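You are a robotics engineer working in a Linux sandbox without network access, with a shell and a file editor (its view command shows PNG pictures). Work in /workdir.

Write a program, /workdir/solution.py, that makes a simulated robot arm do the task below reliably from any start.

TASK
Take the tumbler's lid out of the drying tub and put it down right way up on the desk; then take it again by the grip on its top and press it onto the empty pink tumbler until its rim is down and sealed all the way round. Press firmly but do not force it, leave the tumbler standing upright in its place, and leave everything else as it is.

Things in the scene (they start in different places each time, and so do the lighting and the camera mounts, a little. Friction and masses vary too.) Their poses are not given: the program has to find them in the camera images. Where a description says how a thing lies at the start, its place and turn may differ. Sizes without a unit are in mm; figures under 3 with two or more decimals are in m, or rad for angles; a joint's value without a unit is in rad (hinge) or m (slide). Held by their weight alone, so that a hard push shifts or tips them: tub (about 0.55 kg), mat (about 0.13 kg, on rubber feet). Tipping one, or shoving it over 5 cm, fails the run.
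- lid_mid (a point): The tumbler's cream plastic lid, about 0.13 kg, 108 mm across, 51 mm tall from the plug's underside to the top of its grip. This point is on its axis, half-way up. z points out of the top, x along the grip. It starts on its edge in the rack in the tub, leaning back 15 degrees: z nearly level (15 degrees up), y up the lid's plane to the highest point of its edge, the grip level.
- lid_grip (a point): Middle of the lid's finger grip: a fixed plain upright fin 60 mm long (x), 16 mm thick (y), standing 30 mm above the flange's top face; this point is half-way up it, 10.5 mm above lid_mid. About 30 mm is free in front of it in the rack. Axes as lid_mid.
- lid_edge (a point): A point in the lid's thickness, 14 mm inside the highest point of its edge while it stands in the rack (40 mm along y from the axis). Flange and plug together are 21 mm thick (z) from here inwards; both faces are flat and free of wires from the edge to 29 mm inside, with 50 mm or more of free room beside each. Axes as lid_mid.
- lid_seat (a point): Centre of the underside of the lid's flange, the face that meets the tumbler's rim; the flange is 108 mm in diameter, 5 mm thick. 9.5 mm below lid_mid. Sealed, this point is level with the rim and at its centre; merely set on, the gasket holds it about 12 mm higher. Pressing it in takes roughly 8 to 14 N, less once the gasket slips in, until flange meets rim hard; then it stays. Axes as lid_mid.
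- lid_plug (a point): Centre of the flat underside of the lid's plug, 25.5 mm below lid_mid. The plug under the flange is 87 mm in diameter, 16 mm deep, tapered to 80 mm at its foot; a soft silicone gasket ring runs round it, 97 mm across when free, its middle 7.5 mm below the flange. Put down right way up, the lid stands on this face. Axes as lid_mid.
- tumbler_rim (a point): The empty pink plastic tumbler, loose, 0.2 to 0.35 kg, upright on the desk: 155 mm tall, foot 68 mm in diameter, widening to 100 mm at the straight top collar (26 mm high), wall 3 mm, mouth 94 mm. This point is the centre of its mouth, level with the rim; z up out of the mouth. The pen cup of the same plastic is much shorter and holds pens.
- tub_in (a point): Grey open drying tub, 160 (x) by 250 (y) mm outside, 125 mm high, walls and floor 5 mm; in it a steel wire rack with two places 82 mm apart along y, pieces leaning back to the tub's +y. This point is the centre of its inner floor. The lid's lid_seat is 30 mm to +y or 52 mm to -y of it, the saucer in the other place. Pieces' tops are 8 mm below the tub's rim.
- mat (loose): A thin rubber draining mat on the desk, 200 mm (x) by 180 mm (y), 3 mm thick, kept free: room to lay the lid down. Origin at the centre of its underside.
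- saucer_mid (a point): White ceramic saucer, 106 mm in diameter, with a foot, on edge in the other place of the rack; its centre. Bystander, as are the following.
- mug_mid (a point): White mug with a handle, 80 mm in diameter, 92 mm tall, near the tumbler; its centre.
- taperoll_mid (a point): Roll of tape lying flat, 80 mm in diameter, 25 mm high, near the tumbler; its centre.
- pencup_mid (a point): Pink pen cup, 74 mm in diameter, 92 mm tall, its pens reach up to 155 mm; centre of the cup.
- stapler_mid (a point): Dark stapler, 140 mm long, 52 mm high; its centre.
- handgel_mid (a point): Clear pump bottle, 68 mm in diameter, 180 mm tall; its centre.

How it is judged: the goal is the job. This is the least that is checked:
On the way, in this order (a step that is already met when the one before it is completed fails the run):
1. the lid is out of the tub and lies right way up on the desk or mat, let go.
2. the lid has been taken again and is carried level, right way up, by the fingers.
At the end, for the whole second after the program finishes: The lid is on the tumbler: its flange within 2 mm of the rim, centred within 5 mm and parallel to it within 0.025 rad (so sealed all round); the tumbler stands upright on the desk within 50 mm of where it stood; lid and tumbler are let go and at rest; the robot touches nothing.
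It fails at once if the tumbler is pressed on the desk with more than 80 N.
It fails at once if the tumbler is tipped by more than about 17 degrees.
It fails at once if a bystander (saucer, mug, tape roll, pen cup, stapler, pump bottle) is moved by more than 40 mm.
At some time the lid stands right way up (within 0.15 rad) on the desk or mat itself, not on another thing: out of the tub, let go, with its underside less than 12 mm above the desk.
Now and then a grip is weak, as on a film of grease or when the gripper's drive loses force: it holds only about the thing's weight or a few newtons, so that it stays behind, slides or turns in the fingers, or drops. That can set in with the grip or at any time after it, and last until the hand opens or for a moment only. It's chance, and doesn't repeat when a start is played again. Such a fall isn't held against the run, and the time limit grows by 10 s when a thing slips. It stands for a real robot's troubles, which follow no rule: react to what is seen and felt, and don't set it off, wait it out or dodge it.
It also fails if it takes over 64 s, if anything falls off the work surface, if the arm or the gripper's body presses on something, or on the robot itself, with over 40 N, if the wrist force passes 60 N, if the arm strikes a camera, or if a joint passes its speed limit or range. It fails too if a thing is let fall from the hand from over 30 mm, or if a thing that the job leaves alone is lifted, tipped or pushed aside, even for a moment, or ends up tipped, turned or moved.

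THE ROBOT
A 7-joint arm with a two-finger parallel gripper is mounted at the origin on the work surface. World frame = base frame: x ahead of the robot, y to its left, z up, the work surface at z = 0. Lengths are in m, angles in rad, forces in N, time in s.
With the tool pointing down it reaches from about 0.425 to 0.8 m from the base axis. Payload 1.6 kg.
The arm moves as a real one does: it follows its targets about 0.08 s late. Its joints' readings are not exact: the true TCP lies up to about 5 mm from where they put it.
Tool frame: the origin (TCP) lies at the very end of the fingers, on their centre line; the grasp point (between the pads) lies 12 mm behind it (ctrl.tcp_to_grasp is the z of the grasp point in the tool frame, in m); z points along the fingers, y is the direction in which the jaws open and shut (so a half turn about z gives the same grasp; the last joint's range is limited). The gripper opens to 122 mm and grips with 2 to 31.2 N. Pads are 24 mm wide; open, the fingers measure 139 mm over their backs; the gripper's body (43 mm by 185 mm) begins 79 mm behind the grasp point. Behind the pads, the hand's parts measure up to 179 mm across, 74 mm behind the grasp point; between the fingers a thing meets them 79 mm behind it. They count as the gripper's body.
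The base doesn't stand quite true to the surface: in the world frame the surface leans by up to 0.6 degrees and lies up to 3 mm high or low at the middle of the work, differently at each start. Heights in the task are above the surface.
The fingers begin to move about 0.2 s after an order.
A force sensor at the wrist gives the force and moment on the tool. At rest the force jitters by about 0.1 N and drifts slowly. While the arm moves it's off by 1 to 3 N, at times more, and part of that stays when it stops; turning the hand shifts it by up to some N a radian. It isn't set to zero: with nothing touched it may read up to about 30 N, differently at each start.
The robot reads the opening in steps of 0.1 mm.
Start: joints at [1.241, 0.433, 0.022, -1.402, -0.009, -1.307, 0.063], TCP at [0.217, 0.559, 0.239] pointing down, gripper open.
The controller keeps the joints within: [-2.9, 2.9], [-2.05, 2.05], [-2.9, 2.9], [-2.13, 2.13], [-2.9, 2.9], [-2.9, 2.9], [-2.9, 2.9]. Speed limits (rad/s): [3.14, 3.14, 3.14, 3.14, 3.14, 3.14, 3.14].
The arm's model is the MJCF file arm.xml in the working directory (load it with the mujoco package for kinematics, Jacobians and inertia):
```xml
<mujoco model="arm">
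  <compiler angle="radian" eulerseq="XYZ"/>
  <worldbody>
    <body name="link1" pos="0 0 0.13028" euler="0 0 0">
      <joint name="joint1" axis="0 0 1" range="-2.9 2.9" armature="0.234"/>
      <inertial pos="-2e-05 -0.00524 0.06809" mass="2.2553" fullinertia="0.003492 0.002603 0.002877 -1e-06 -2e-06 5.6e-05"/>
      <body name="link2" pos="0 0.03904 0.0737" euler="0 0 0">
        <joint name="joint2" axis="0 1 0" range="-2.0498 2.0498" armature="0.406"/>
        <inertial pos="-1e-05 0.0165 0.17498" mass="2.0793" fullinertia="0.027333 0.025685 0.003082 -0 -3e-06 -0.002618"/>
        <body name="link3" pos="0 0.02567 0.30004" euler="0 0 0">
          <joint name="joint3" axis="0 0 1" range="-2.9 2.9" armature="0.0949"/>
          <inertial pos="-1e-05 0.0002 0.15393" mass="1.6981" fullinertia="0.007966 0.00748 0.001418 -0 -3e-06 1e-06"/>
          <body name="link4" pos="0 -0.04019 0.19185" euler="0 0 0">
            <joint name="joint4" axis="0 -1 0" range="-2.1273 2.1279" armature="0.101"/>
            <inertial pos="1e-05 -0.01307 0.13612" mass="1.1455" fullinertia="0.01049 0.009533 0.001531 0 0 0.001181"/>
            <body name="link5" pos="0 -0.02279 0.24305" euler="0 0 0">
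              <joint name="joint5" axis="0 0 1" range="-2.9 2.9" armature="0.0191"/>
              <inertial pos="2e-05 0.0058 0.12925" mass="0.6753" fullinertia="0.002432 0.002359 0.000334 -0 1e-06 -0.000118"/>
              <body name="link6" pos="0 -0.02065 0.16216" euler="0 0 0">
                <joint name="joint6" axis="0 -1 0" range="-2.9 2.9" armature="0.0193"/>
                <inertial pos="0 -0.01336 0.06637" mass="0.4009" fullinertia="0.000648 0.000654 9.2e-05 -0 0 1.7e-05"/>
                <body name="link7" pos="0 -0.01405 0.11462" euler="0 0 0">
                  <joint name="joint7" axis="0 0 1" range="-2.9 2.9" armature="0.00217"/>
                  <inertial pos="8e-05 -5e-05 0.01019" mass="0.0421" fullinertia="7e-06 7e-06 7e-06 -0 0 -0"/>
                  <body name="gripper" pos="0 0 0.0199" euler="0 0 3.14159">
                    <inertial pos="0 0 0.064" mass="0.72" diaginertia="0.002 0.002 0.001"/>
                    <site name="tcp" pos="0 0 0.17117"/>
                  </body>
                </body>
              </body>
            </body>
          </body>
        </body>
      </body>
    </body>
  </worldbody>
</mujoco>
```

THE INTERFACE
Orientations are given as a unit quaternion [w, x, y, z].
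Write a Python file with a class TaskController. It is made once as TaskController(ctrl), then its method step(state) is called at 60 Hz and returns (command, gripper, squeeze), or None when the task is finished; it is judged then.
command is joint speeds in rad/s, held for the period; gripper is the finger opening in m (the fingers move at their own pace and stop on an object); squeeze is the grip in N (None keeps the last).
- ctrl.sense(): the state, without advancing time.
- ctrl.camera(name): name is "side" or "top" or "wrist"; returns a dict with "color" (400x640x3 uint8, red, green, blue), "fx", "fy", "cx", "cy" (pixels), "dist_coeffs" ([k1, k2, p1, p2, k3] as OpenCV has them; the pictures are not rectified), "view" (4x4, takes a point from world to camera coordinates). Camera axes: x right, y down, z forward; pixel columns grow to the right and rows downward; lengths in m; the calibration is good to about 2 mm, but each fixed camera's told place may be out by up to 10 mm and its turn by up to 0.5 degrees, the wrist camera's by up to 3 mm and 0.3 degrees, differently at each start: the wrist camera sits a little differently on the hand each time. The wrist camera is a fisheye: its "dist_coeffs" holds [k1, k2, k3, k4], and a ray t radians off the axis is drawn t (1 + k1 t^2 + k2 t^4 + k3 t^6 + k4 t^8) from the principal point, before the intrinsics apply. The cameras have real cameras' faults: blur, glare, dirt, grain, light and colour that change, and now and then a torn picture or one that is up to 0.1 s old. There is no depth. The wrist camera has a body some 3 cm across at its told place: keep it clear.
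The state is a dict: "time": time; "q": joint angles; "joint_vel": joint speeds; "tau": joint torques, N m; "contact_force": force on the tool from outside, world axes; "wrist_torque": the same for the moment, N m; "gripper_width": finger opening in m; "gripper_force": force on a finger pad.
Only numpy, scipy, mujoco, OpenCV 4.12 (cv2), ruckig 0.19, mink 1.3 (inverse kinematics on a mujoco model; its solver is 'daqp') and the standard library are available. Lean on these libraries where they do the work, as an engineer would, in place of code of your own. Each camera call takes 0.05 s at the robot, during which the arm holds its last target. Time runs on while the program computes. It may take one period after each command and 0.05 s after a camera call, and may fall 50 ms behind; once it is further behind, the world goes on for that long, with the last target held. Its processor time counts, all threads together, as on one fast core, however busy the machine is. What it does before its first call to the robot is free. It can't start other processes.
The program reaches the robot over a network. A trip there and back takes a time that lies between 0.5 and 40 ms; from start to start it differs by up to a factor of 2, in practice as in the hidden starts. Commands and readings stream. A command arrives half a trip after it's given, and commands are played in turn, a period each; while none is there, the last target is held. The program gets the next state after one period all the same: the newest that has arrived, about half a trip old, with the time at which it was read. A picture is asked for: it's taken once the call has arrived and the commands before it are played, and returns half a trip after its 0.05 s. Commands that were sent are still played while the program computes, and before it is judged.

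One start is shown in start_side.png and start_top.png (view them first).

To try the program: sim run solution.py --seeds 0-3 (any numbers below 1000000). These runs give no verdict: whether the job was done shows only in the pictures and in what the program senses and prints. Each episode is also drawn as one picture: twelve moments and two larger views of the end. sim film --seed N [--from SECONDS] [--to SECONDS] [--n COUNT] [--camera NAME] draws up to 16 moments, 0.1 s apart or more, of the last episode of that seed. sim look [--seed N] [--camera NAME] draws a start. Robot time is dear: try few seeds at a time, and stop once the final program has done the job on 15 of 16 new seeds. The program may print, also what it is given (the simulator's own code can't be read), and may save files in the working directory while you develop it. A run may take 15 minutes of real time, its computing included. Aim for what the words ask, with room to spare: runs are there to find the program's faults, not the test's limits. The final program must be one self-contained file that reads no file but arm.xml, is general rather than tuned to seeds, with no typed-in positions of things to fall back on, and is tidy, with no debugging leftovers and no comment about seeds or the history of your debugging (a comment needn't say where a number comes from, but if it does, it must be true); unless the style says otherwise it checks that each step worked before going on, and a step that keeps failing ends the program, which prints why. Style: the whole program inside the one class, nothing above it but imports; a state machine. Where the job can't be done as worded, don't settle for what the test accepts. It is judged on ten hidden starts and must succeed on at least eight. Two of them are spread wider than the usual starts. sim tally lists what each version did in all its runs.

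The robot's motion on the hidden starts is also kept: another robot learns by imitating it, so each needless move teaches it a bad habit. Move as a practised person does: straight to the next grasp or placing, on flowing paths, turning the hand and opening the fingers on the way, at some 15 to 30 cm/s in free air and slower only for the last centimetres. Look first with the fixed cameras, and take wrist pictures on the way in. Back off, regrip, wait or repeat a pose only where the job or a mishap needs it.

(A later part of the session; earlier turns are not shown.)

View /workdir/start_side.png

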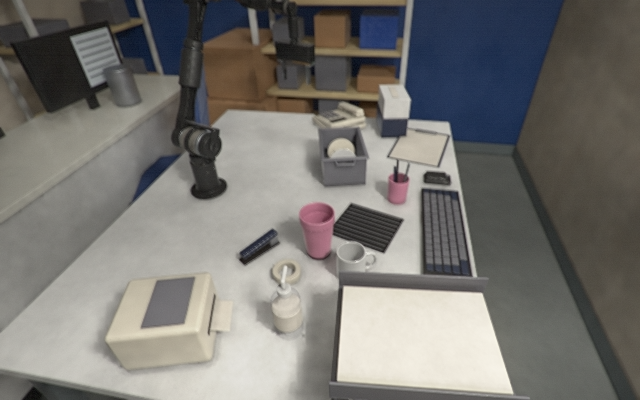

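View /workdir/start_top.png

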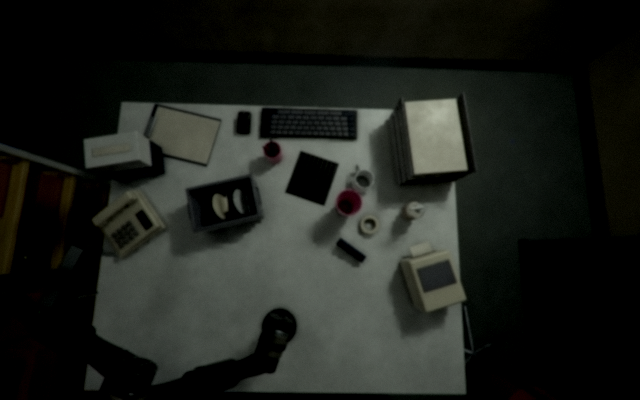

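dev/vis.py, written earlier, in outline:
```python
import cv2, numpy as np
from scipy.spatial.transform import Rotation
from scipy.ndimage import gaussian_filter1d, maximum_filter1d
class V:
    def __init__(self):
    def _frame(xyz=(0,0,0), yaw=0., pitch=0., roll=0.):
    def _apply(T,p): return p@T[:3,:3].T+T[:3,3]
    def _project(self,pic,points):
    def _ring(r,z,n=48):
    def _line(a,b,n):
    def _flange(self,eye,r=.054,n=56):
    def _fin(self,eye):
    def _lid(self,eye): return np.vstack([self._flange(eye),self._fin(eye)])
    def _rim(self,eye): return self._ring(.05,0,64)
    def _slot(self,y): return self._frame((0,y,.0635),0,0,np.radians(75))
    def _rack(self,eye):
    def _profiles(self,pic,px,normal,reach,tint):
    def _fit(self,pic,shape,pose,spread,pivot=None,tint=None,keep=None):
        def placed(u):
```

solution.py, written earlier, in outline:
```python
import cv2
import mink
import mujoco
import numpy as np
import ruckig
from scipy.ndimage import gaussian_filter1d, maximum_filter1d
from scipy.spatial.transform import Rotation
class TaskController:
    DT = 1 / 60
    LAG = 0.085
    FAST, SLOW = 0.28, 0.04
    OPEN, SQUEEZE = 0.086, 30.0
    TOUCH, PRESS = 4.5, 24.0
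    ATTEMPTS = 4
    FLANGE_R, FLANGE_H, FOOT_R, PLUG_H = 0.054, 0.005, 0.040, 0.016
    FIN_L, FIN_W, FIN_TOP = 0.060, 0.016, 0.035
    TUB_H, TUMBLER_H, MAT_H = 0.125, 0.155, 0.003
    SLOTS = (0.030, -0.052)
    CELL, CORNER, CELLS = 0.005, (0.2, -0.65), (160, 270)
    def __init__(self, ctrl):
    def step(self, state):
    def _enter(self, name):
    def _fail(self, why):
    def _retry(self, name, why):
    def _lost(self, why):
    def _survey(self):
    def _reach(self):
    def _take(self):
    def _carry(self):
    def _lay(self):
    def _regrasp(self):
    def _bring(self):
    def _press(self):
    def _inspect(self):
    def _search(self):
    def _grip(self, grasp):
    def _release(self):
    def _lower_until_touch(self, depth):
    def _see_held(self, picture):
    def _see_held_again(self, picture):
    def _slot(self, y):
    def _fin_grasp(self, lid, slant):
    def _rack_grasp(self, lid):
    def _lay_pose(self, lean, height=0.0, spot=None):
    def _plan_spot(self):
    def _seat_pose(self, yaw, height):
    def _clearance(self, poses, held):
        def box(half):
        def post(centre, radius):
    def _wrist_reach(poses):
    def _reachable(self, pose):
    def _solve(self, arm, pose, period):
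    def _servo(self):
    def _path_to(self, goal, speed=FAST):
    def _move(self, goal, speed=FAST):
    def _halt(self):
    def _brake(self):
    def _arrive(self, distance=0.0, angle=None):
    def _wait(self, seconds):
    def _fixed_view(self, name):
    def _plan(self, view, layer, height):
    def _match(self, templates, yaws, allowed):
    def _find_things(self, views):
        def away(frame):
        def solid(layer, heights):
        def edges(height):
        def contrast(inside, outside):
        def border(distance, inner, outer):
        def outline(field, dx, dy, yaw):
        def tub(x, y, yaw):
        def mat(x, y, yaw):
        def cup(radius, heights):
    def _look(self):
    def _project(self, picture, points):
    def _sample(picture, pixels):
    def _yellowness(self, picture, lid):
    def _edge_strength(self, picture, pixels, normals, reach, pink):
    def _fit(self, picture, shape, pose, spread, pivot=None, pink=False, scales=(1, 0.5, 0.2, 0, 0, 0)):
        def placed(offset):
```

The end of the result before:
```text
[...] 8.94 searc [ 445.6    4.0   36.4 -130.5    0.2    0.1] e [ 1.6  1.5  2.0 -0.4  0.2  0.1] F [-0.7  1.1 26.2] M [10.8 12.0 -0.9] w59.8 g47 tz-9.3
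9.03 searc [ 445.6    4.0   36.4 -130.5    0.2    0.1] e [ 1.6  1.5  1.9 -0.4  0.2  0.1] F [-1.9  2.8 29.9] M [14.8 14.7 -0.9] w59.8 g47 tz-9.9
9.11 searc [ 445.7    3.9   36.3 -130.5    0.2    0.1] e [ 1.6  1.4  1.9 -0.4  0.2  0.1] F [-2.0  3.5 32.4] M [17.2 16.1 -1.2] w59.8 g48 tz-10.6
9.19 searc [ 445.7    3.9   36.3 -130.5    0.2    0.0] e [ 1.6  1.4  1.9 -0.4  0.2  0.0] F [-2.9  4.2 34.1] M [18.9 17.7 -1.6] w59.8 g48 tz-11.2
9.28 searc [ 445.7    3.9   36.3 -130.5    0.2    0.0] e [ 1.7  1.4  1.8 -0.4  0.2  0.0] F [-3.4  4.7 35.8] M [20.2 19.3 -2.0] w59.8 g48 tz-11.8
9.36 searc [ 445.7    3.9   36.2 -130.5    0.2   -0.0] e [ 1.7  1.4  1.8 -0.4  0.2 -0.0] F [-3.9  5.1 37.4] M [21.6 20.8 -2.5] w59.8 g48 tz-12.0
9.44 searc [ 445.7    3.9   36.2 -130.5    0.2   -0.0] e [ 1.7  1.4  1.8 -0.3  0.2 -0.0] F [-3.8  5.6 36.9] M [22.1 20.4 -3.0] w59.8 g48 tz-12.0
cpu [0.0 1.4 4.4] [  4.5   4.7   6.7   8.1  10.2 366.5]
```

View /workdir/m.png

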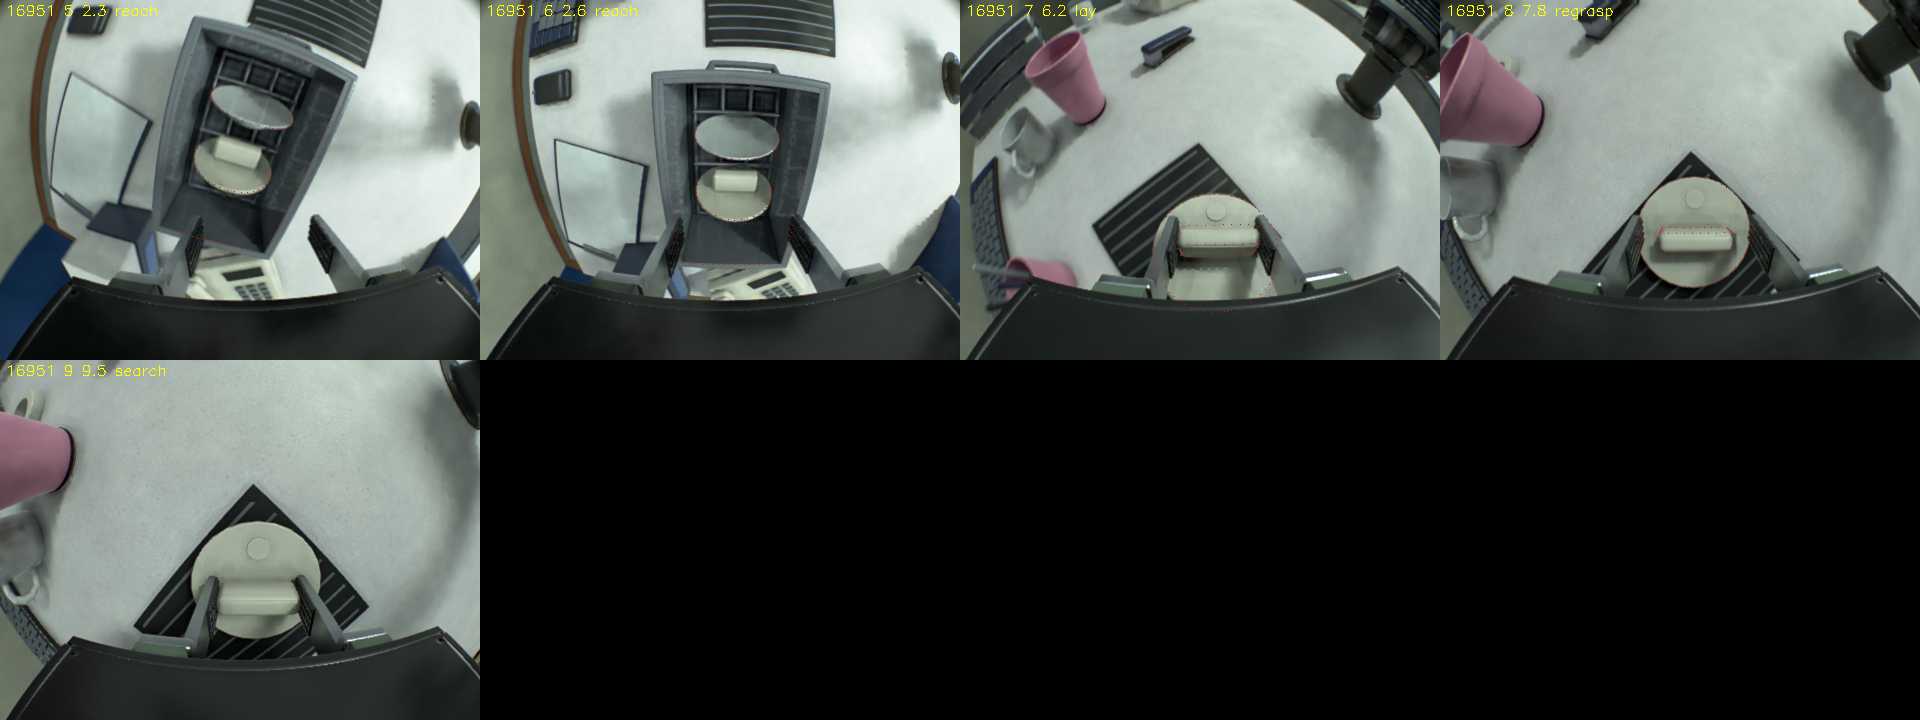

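```bash
cd /workdir; cat > dev/id.py <<'E'
import pickle,numpy as np,mujoco,cv2,glob
np.set_printoptions(precision=3,suppress=True,linewidth=170)
m=mujoco.MjModel.from_xml_path('arm.xml');d=mujoco.MjData(m)
from scipy.ndimage import gaussian_filter1d as G
ims=[]
for k in(0,2,4,8):
    log,P=pickle.load(open(f'data/probe{k}.pkl','rb'))
    t=np.array([l[0]['time'] for l in log]);q=np.array([l[0]['q'] for l in log]);v=np.array([l[0]['joint_vel'] for l in log]);c=np.array([l[1] for l in log]);tau=np.array([l[0]['tau'] for l in log])
    a=np.gradient(G(v,1,axis=0),axis=0)*60;I=[]
    for i in range(len(t)):
        d.qpos[:]=q[i];d.qvel[:]=v[i];d.qacc[:]=a[i];mujoco.mj_forward(m,d);M=np.zeros(7);mujoco.mj_mulM(m,d,M,a[i]);I.append(M)
    I=np.array(I);ok=np.ones(len(t),bool);ok[:15]=0
    for i in np.where(np.diff(t)>.03)[0]: ok[max(i-2,0):i+8]=0
    print('seed',k,np.unique(np.diff(t).round(3)))
    for j in range(7):
        cv=np.gradient(c[:,j])*60;ca=np.gradient(G(cv,1))*60
        A=np.c_[cv,ca,I[:,j],np.tanh(v[:,j]/.01),np.ones(len(t))][ok];y=(c-q)[ok,j]
        x=np.linalg.lstsq(A,y,rcond=None)[0];print(j,x*1e3,round(np.std(A@x-y)*1e3,2))
    if k in(0,4):
      im=np.full((1000,950,3),255,np.uint8)
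      for j in range(7):
        e=np.interp(t-.07,t,c[:,j])-q[:,j]
        cv2.line(im,(0,70+j*140),(950,70+j*140),(200,200,200))
        cv2.polylines(im,[np.c_[t*100,70+j*140-e*4000].astype(np.int32)],False,(0,0,255));cv2.polylines(im,[np.c_[t*100,70+j*140-v[:,j]*80].astype(np.int32)],False,(255,0,0))
      ims.append(im)
cv2.imwrite('m.png',np.hstack(ims))
fs=sorted(glob.glob('data/st*'),key=lambda f:int(f.split('_')[1][:-4]));o=[]
for f in fs[:8]:
    im=pickle.load(open(f,'rb'))['cams']['wrist'][0]['color'][...,::-1]
    o.append(cv2.resize(np.hstack([im[205:325,170:290],im[205:325,390:510]]),None,fx=4,fy=4,interpolation=cv2.INTER_CUBIC))
cv2.imwrite('m2.png',np.vstack([np.hstack(o[i:i+2]) for i in(0,2,4,6)]))
E
python dev/id.py
```

View /workdir/m.png

View /workdir/m2.png

```text
seed 0 [0.017 0.067 0.075]
0 [89.702 -3.703  3.655  1.157  0.931] 1.78
1 [104.44   -2.701  -0.413   2.368   8.806] 3.07
2 [11217.605  -116.683     3.215     0.592     4.142] 1.17
3 [99.995 -4.387  0.403  2.006 -2.119] 2.18
4 [ 93.031 -10.093  12.375   1.09    5.967] 2.6
5 [85.075 -6.168 17.88   1.198  2.492] 1.81
6 [ 91.109  -4.605 271.133  -0.442   2.282] 1.87
seed 2 [0.017 0.067 0.075]
0 [85.041 -2.52   1.06   2.253 -3.052] 6.71
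1 [96.162 -3.354 -0.991  1.218  0.129] 2.37
2 [67.977 -2.772  0.853  3.895  4.678] 5.62
3 [89.31  -3.655 -1.979  3.307 -2.059] 2.44
4 [85.512 -5.409 11.487  2.569  3.651] 3.74
5 [86.49  -5.97  22.854  1.447  1.145] 2.2
6 [ 90.994  -3.917 -45.384  -0.168   1.3  ] 2.71
seed 4 [0.017 0.067 0.075]
0 [88.264 -3.275  3.857  0.633  4.738] 2.07
1 [103.266  -6.377   0.665   1.118   8.632] 3.01
2 [16889.306   724.428     2.655     0.363     4.253] 1.12
3 [108.628  -2.542  -0.55    1.662  -1.583] 2.43
4 [ 97.132 -11.327   8.707   0.377   6.259] 2.11
5 [76.4   -5.806 14.78   1.319  0.969] 1.75
6 [ 90.695  -5.337 201.875  -0.204   2.524] 1.32
seed 8 [0.017 0.067 0.075]
0 [86.049 -4.563  4.084  0.064  3.77 ] 2.32
1 [68.108 -5.133  1.441  3.501  9.158] 2.92
2 [ -75.41  4432.579    3.843    0.491    4.077] 1.04
3 [78.875 -3.219  1.443  3.224 -1.404] 2.29
4 [ 97.695 -12.402   8.781   0.488   3.954] 1.84
5 [77.386 -5.182 16.893  1.722  2.157] 1.66
6 [ 87.35   -5.506 275.824   0.806   1.055] 1.22
```

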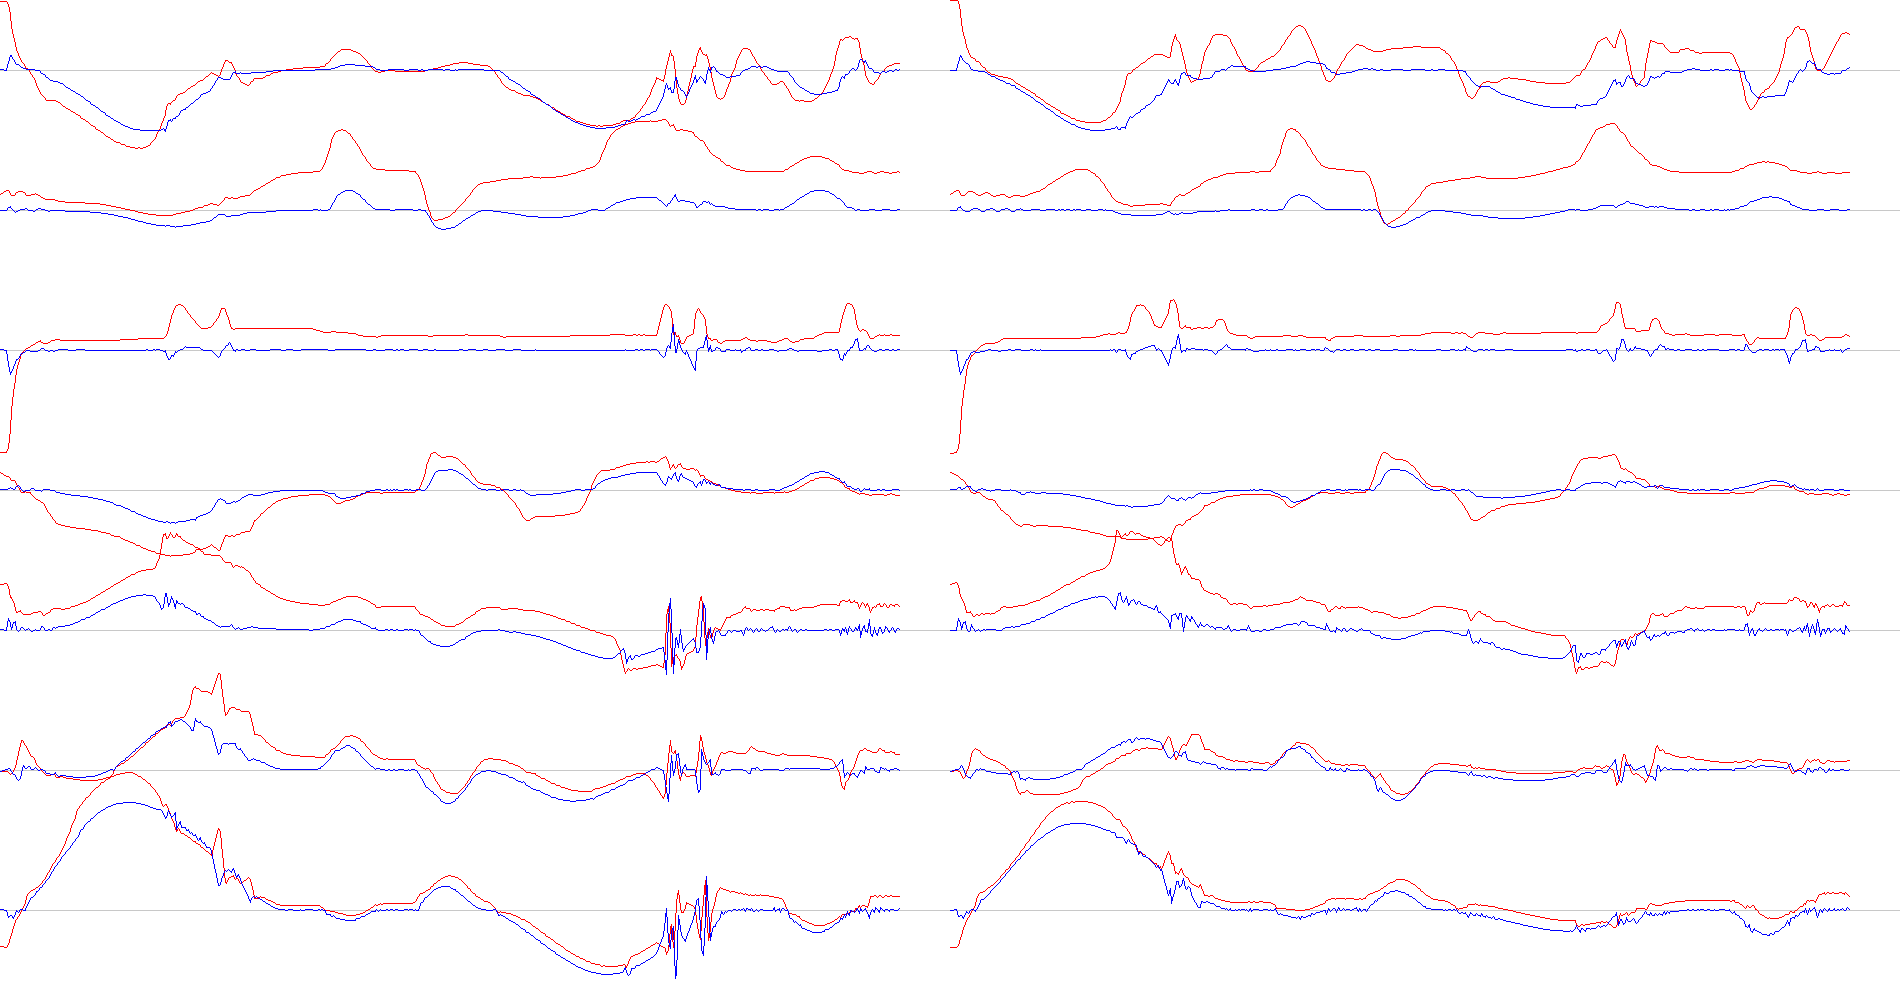

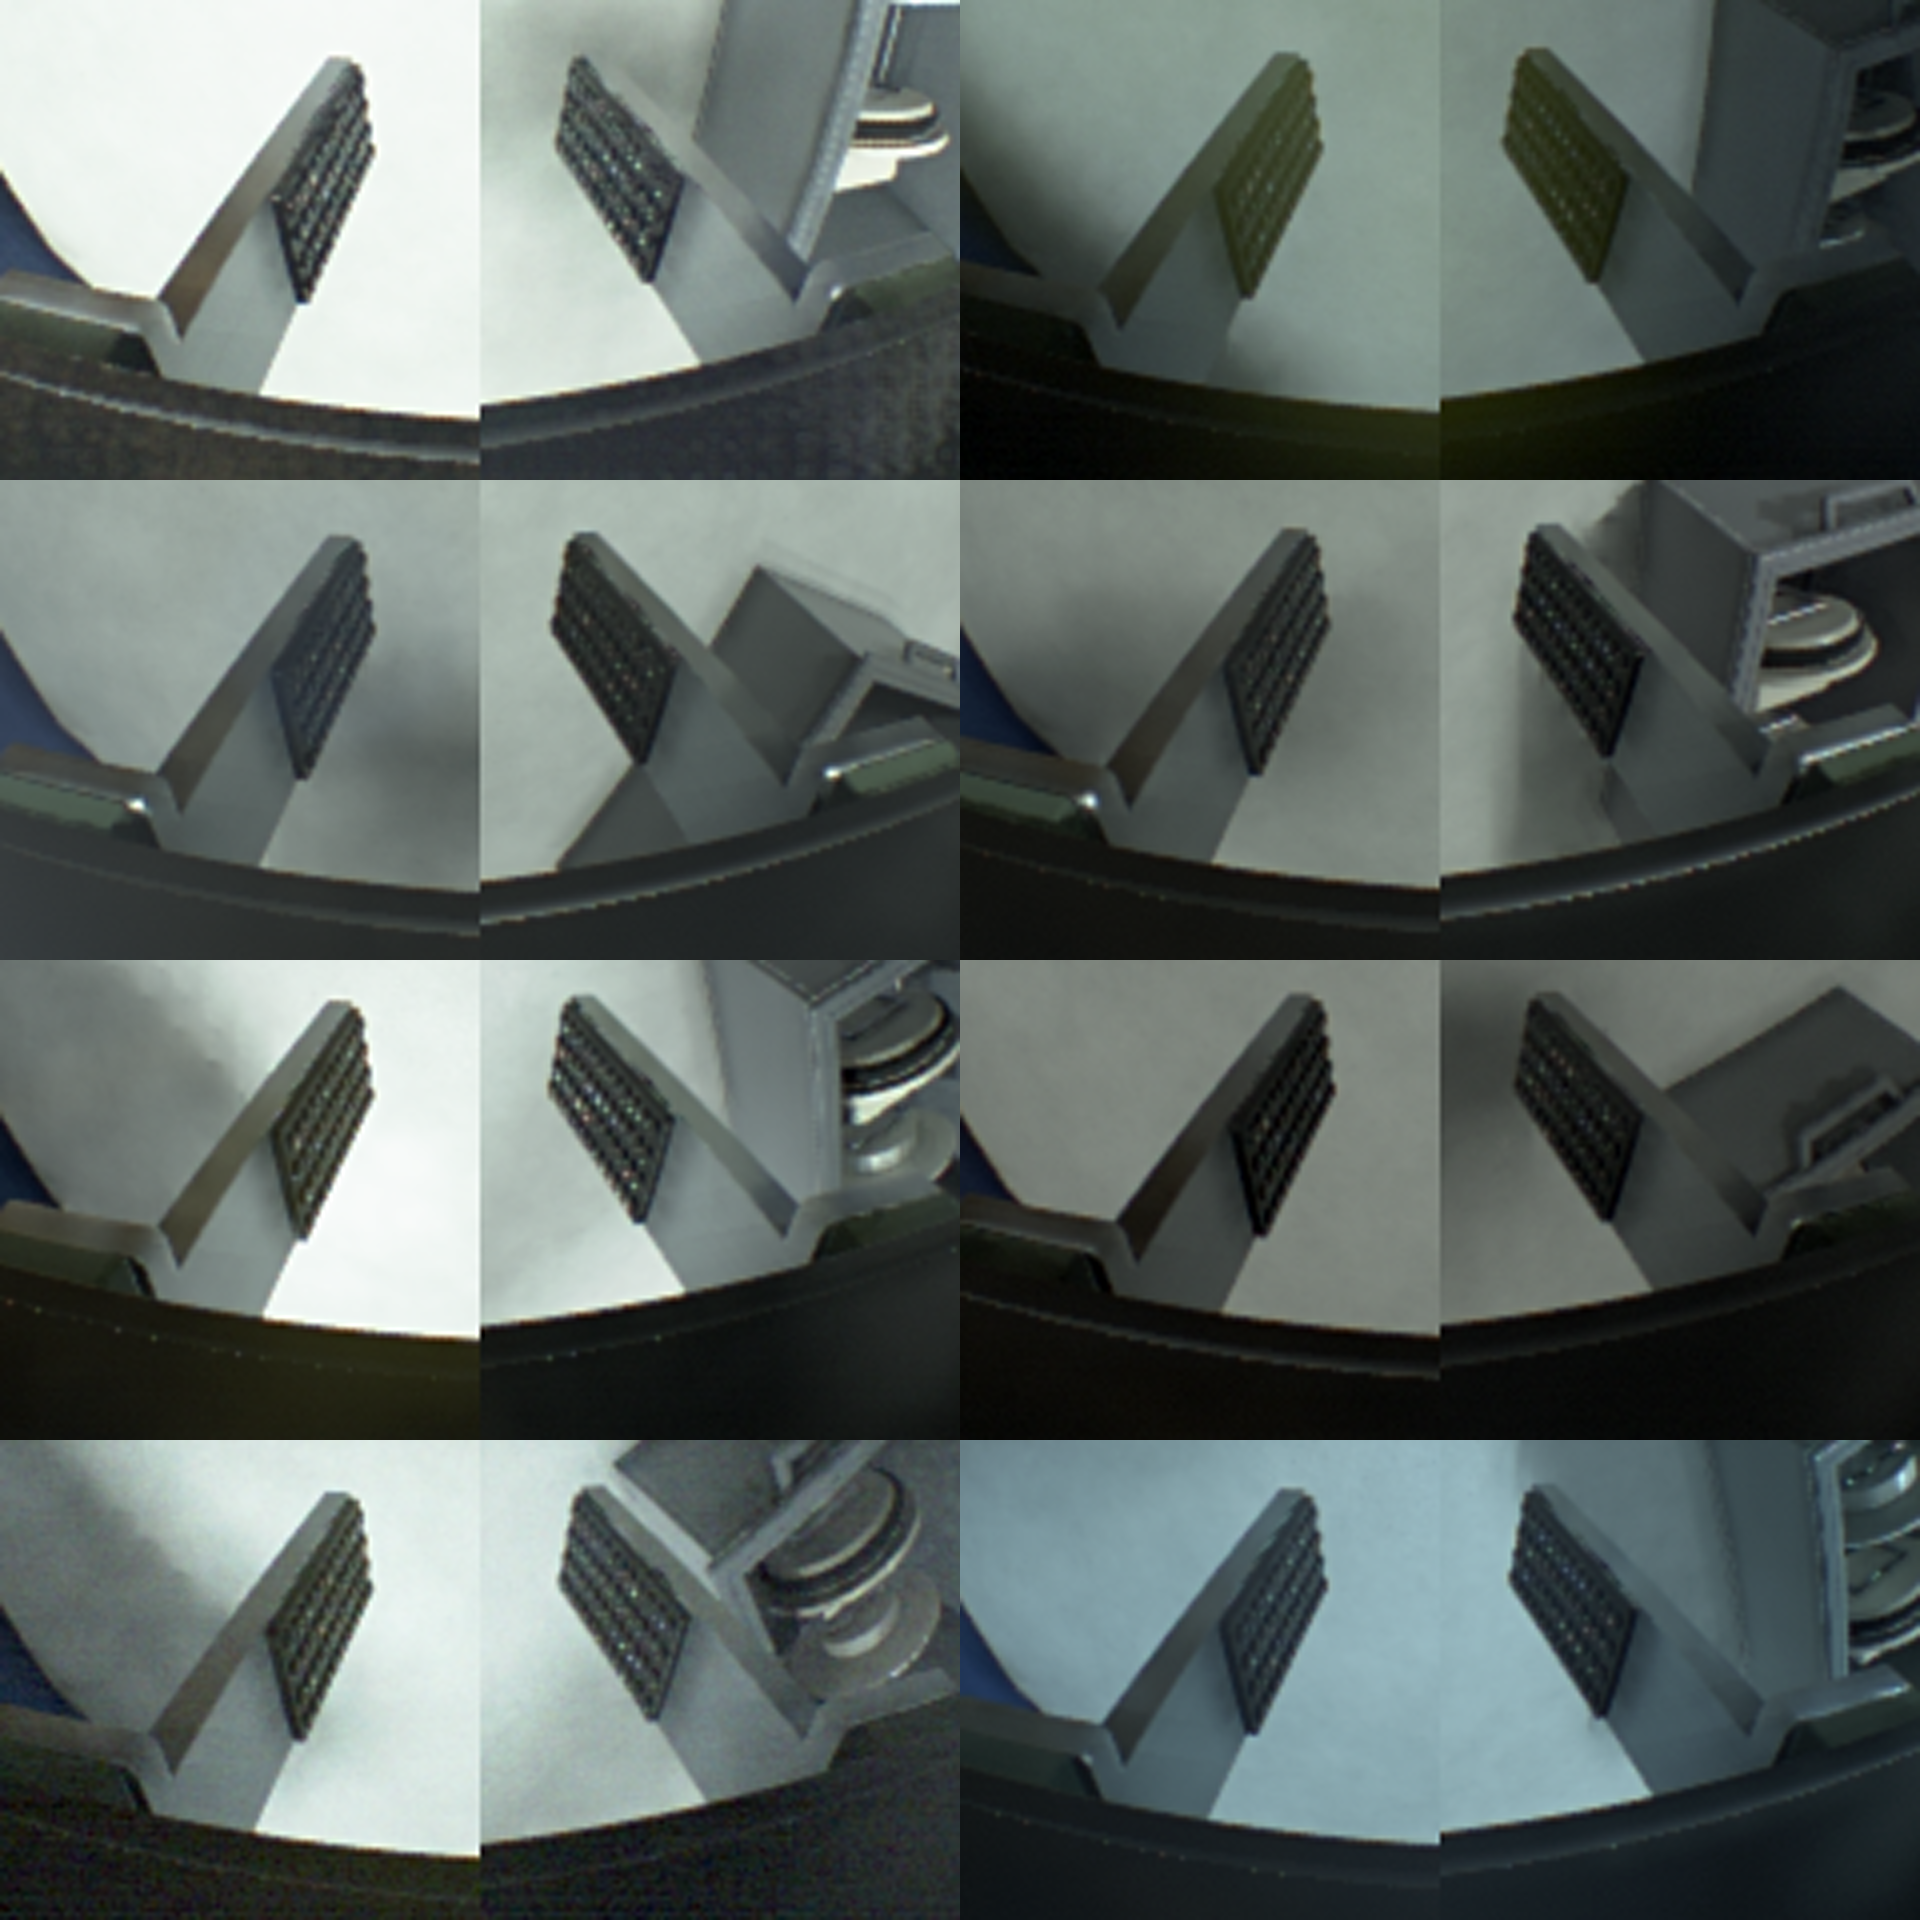

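```bash
cd /workdir; cat > dev/pad.py <<'E'
import sys,pickle,numpy as np,cv2,glob
sys.path.insert(0,'.');sys.path.insert(0,'dev');import solution
from vis import run
np.set_printoptions(precision=2,suppress=True,linewidth=170)
class C: tcp_to_grasp=-.0115
s=solution.TaskController(C())
fs=sorted(glob.glob('data/st*'),key=lambda f:int(f.split('_')[1][:-4]));P=[]
for f in fs:
    x=pickle.load(open(f,'rb'));s.reading.update(x['state']['q']);H=s.reading.get_transform_frame_to_world('tcp','site').as_matrix()@np.linalg.inv(s.hand_to_tool)
    for p in x['cams']['wrist']:
        p['rgb']=np.float32(p['color']);p['view']=x['cams']['wrist'][0]['view']@H if p is x['cams']['wrist'][0] else P[-1]['view'];P.append(p)
print(np.linalg.inv(np.mean([p['view'] for p in P],0))*1e3)
def pads(g):
    a,b,z0,z1,y=g;L=[]
    for k in(-1,1):
        c=[(a,k*y,z0),(-b,k*y,z0),(-b,k*y,z1),(a,k*y,z1)]
        L+=[s._line(c[i],c[(i+1)%4],10) for i in range(4)]
    return np.vstack(L)
g=np.array([.012,.012,-.0115,.026,.061])
im=cv2.resize(np.mean([p['rgb'] for p in P],0)[200:310,200:480,::-1]*1.5,None,fx=6,fy=6,interpolation=cv2.INTER_CUBIC).clip(0,255).astype(np.uint8)
for u in s._project(P[0],pads(g)[:,:3]): cv2.circle(im,tuple(((u-(200,200)+.5)*6).astype(int)),2,(0,0,255),-1)
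cv2.imwrite('m.png',im)
E
python dev/pad.py
```

View /workdir/m.png

```text
[[    0.51  -955.72  -294.29    80.95]
 [-1000.      -0.81     0.9     10.56]
 [   -1.1    294.29  -955.71   138.6 ]
 [    0.       0.       0.    1000.  ]]
```

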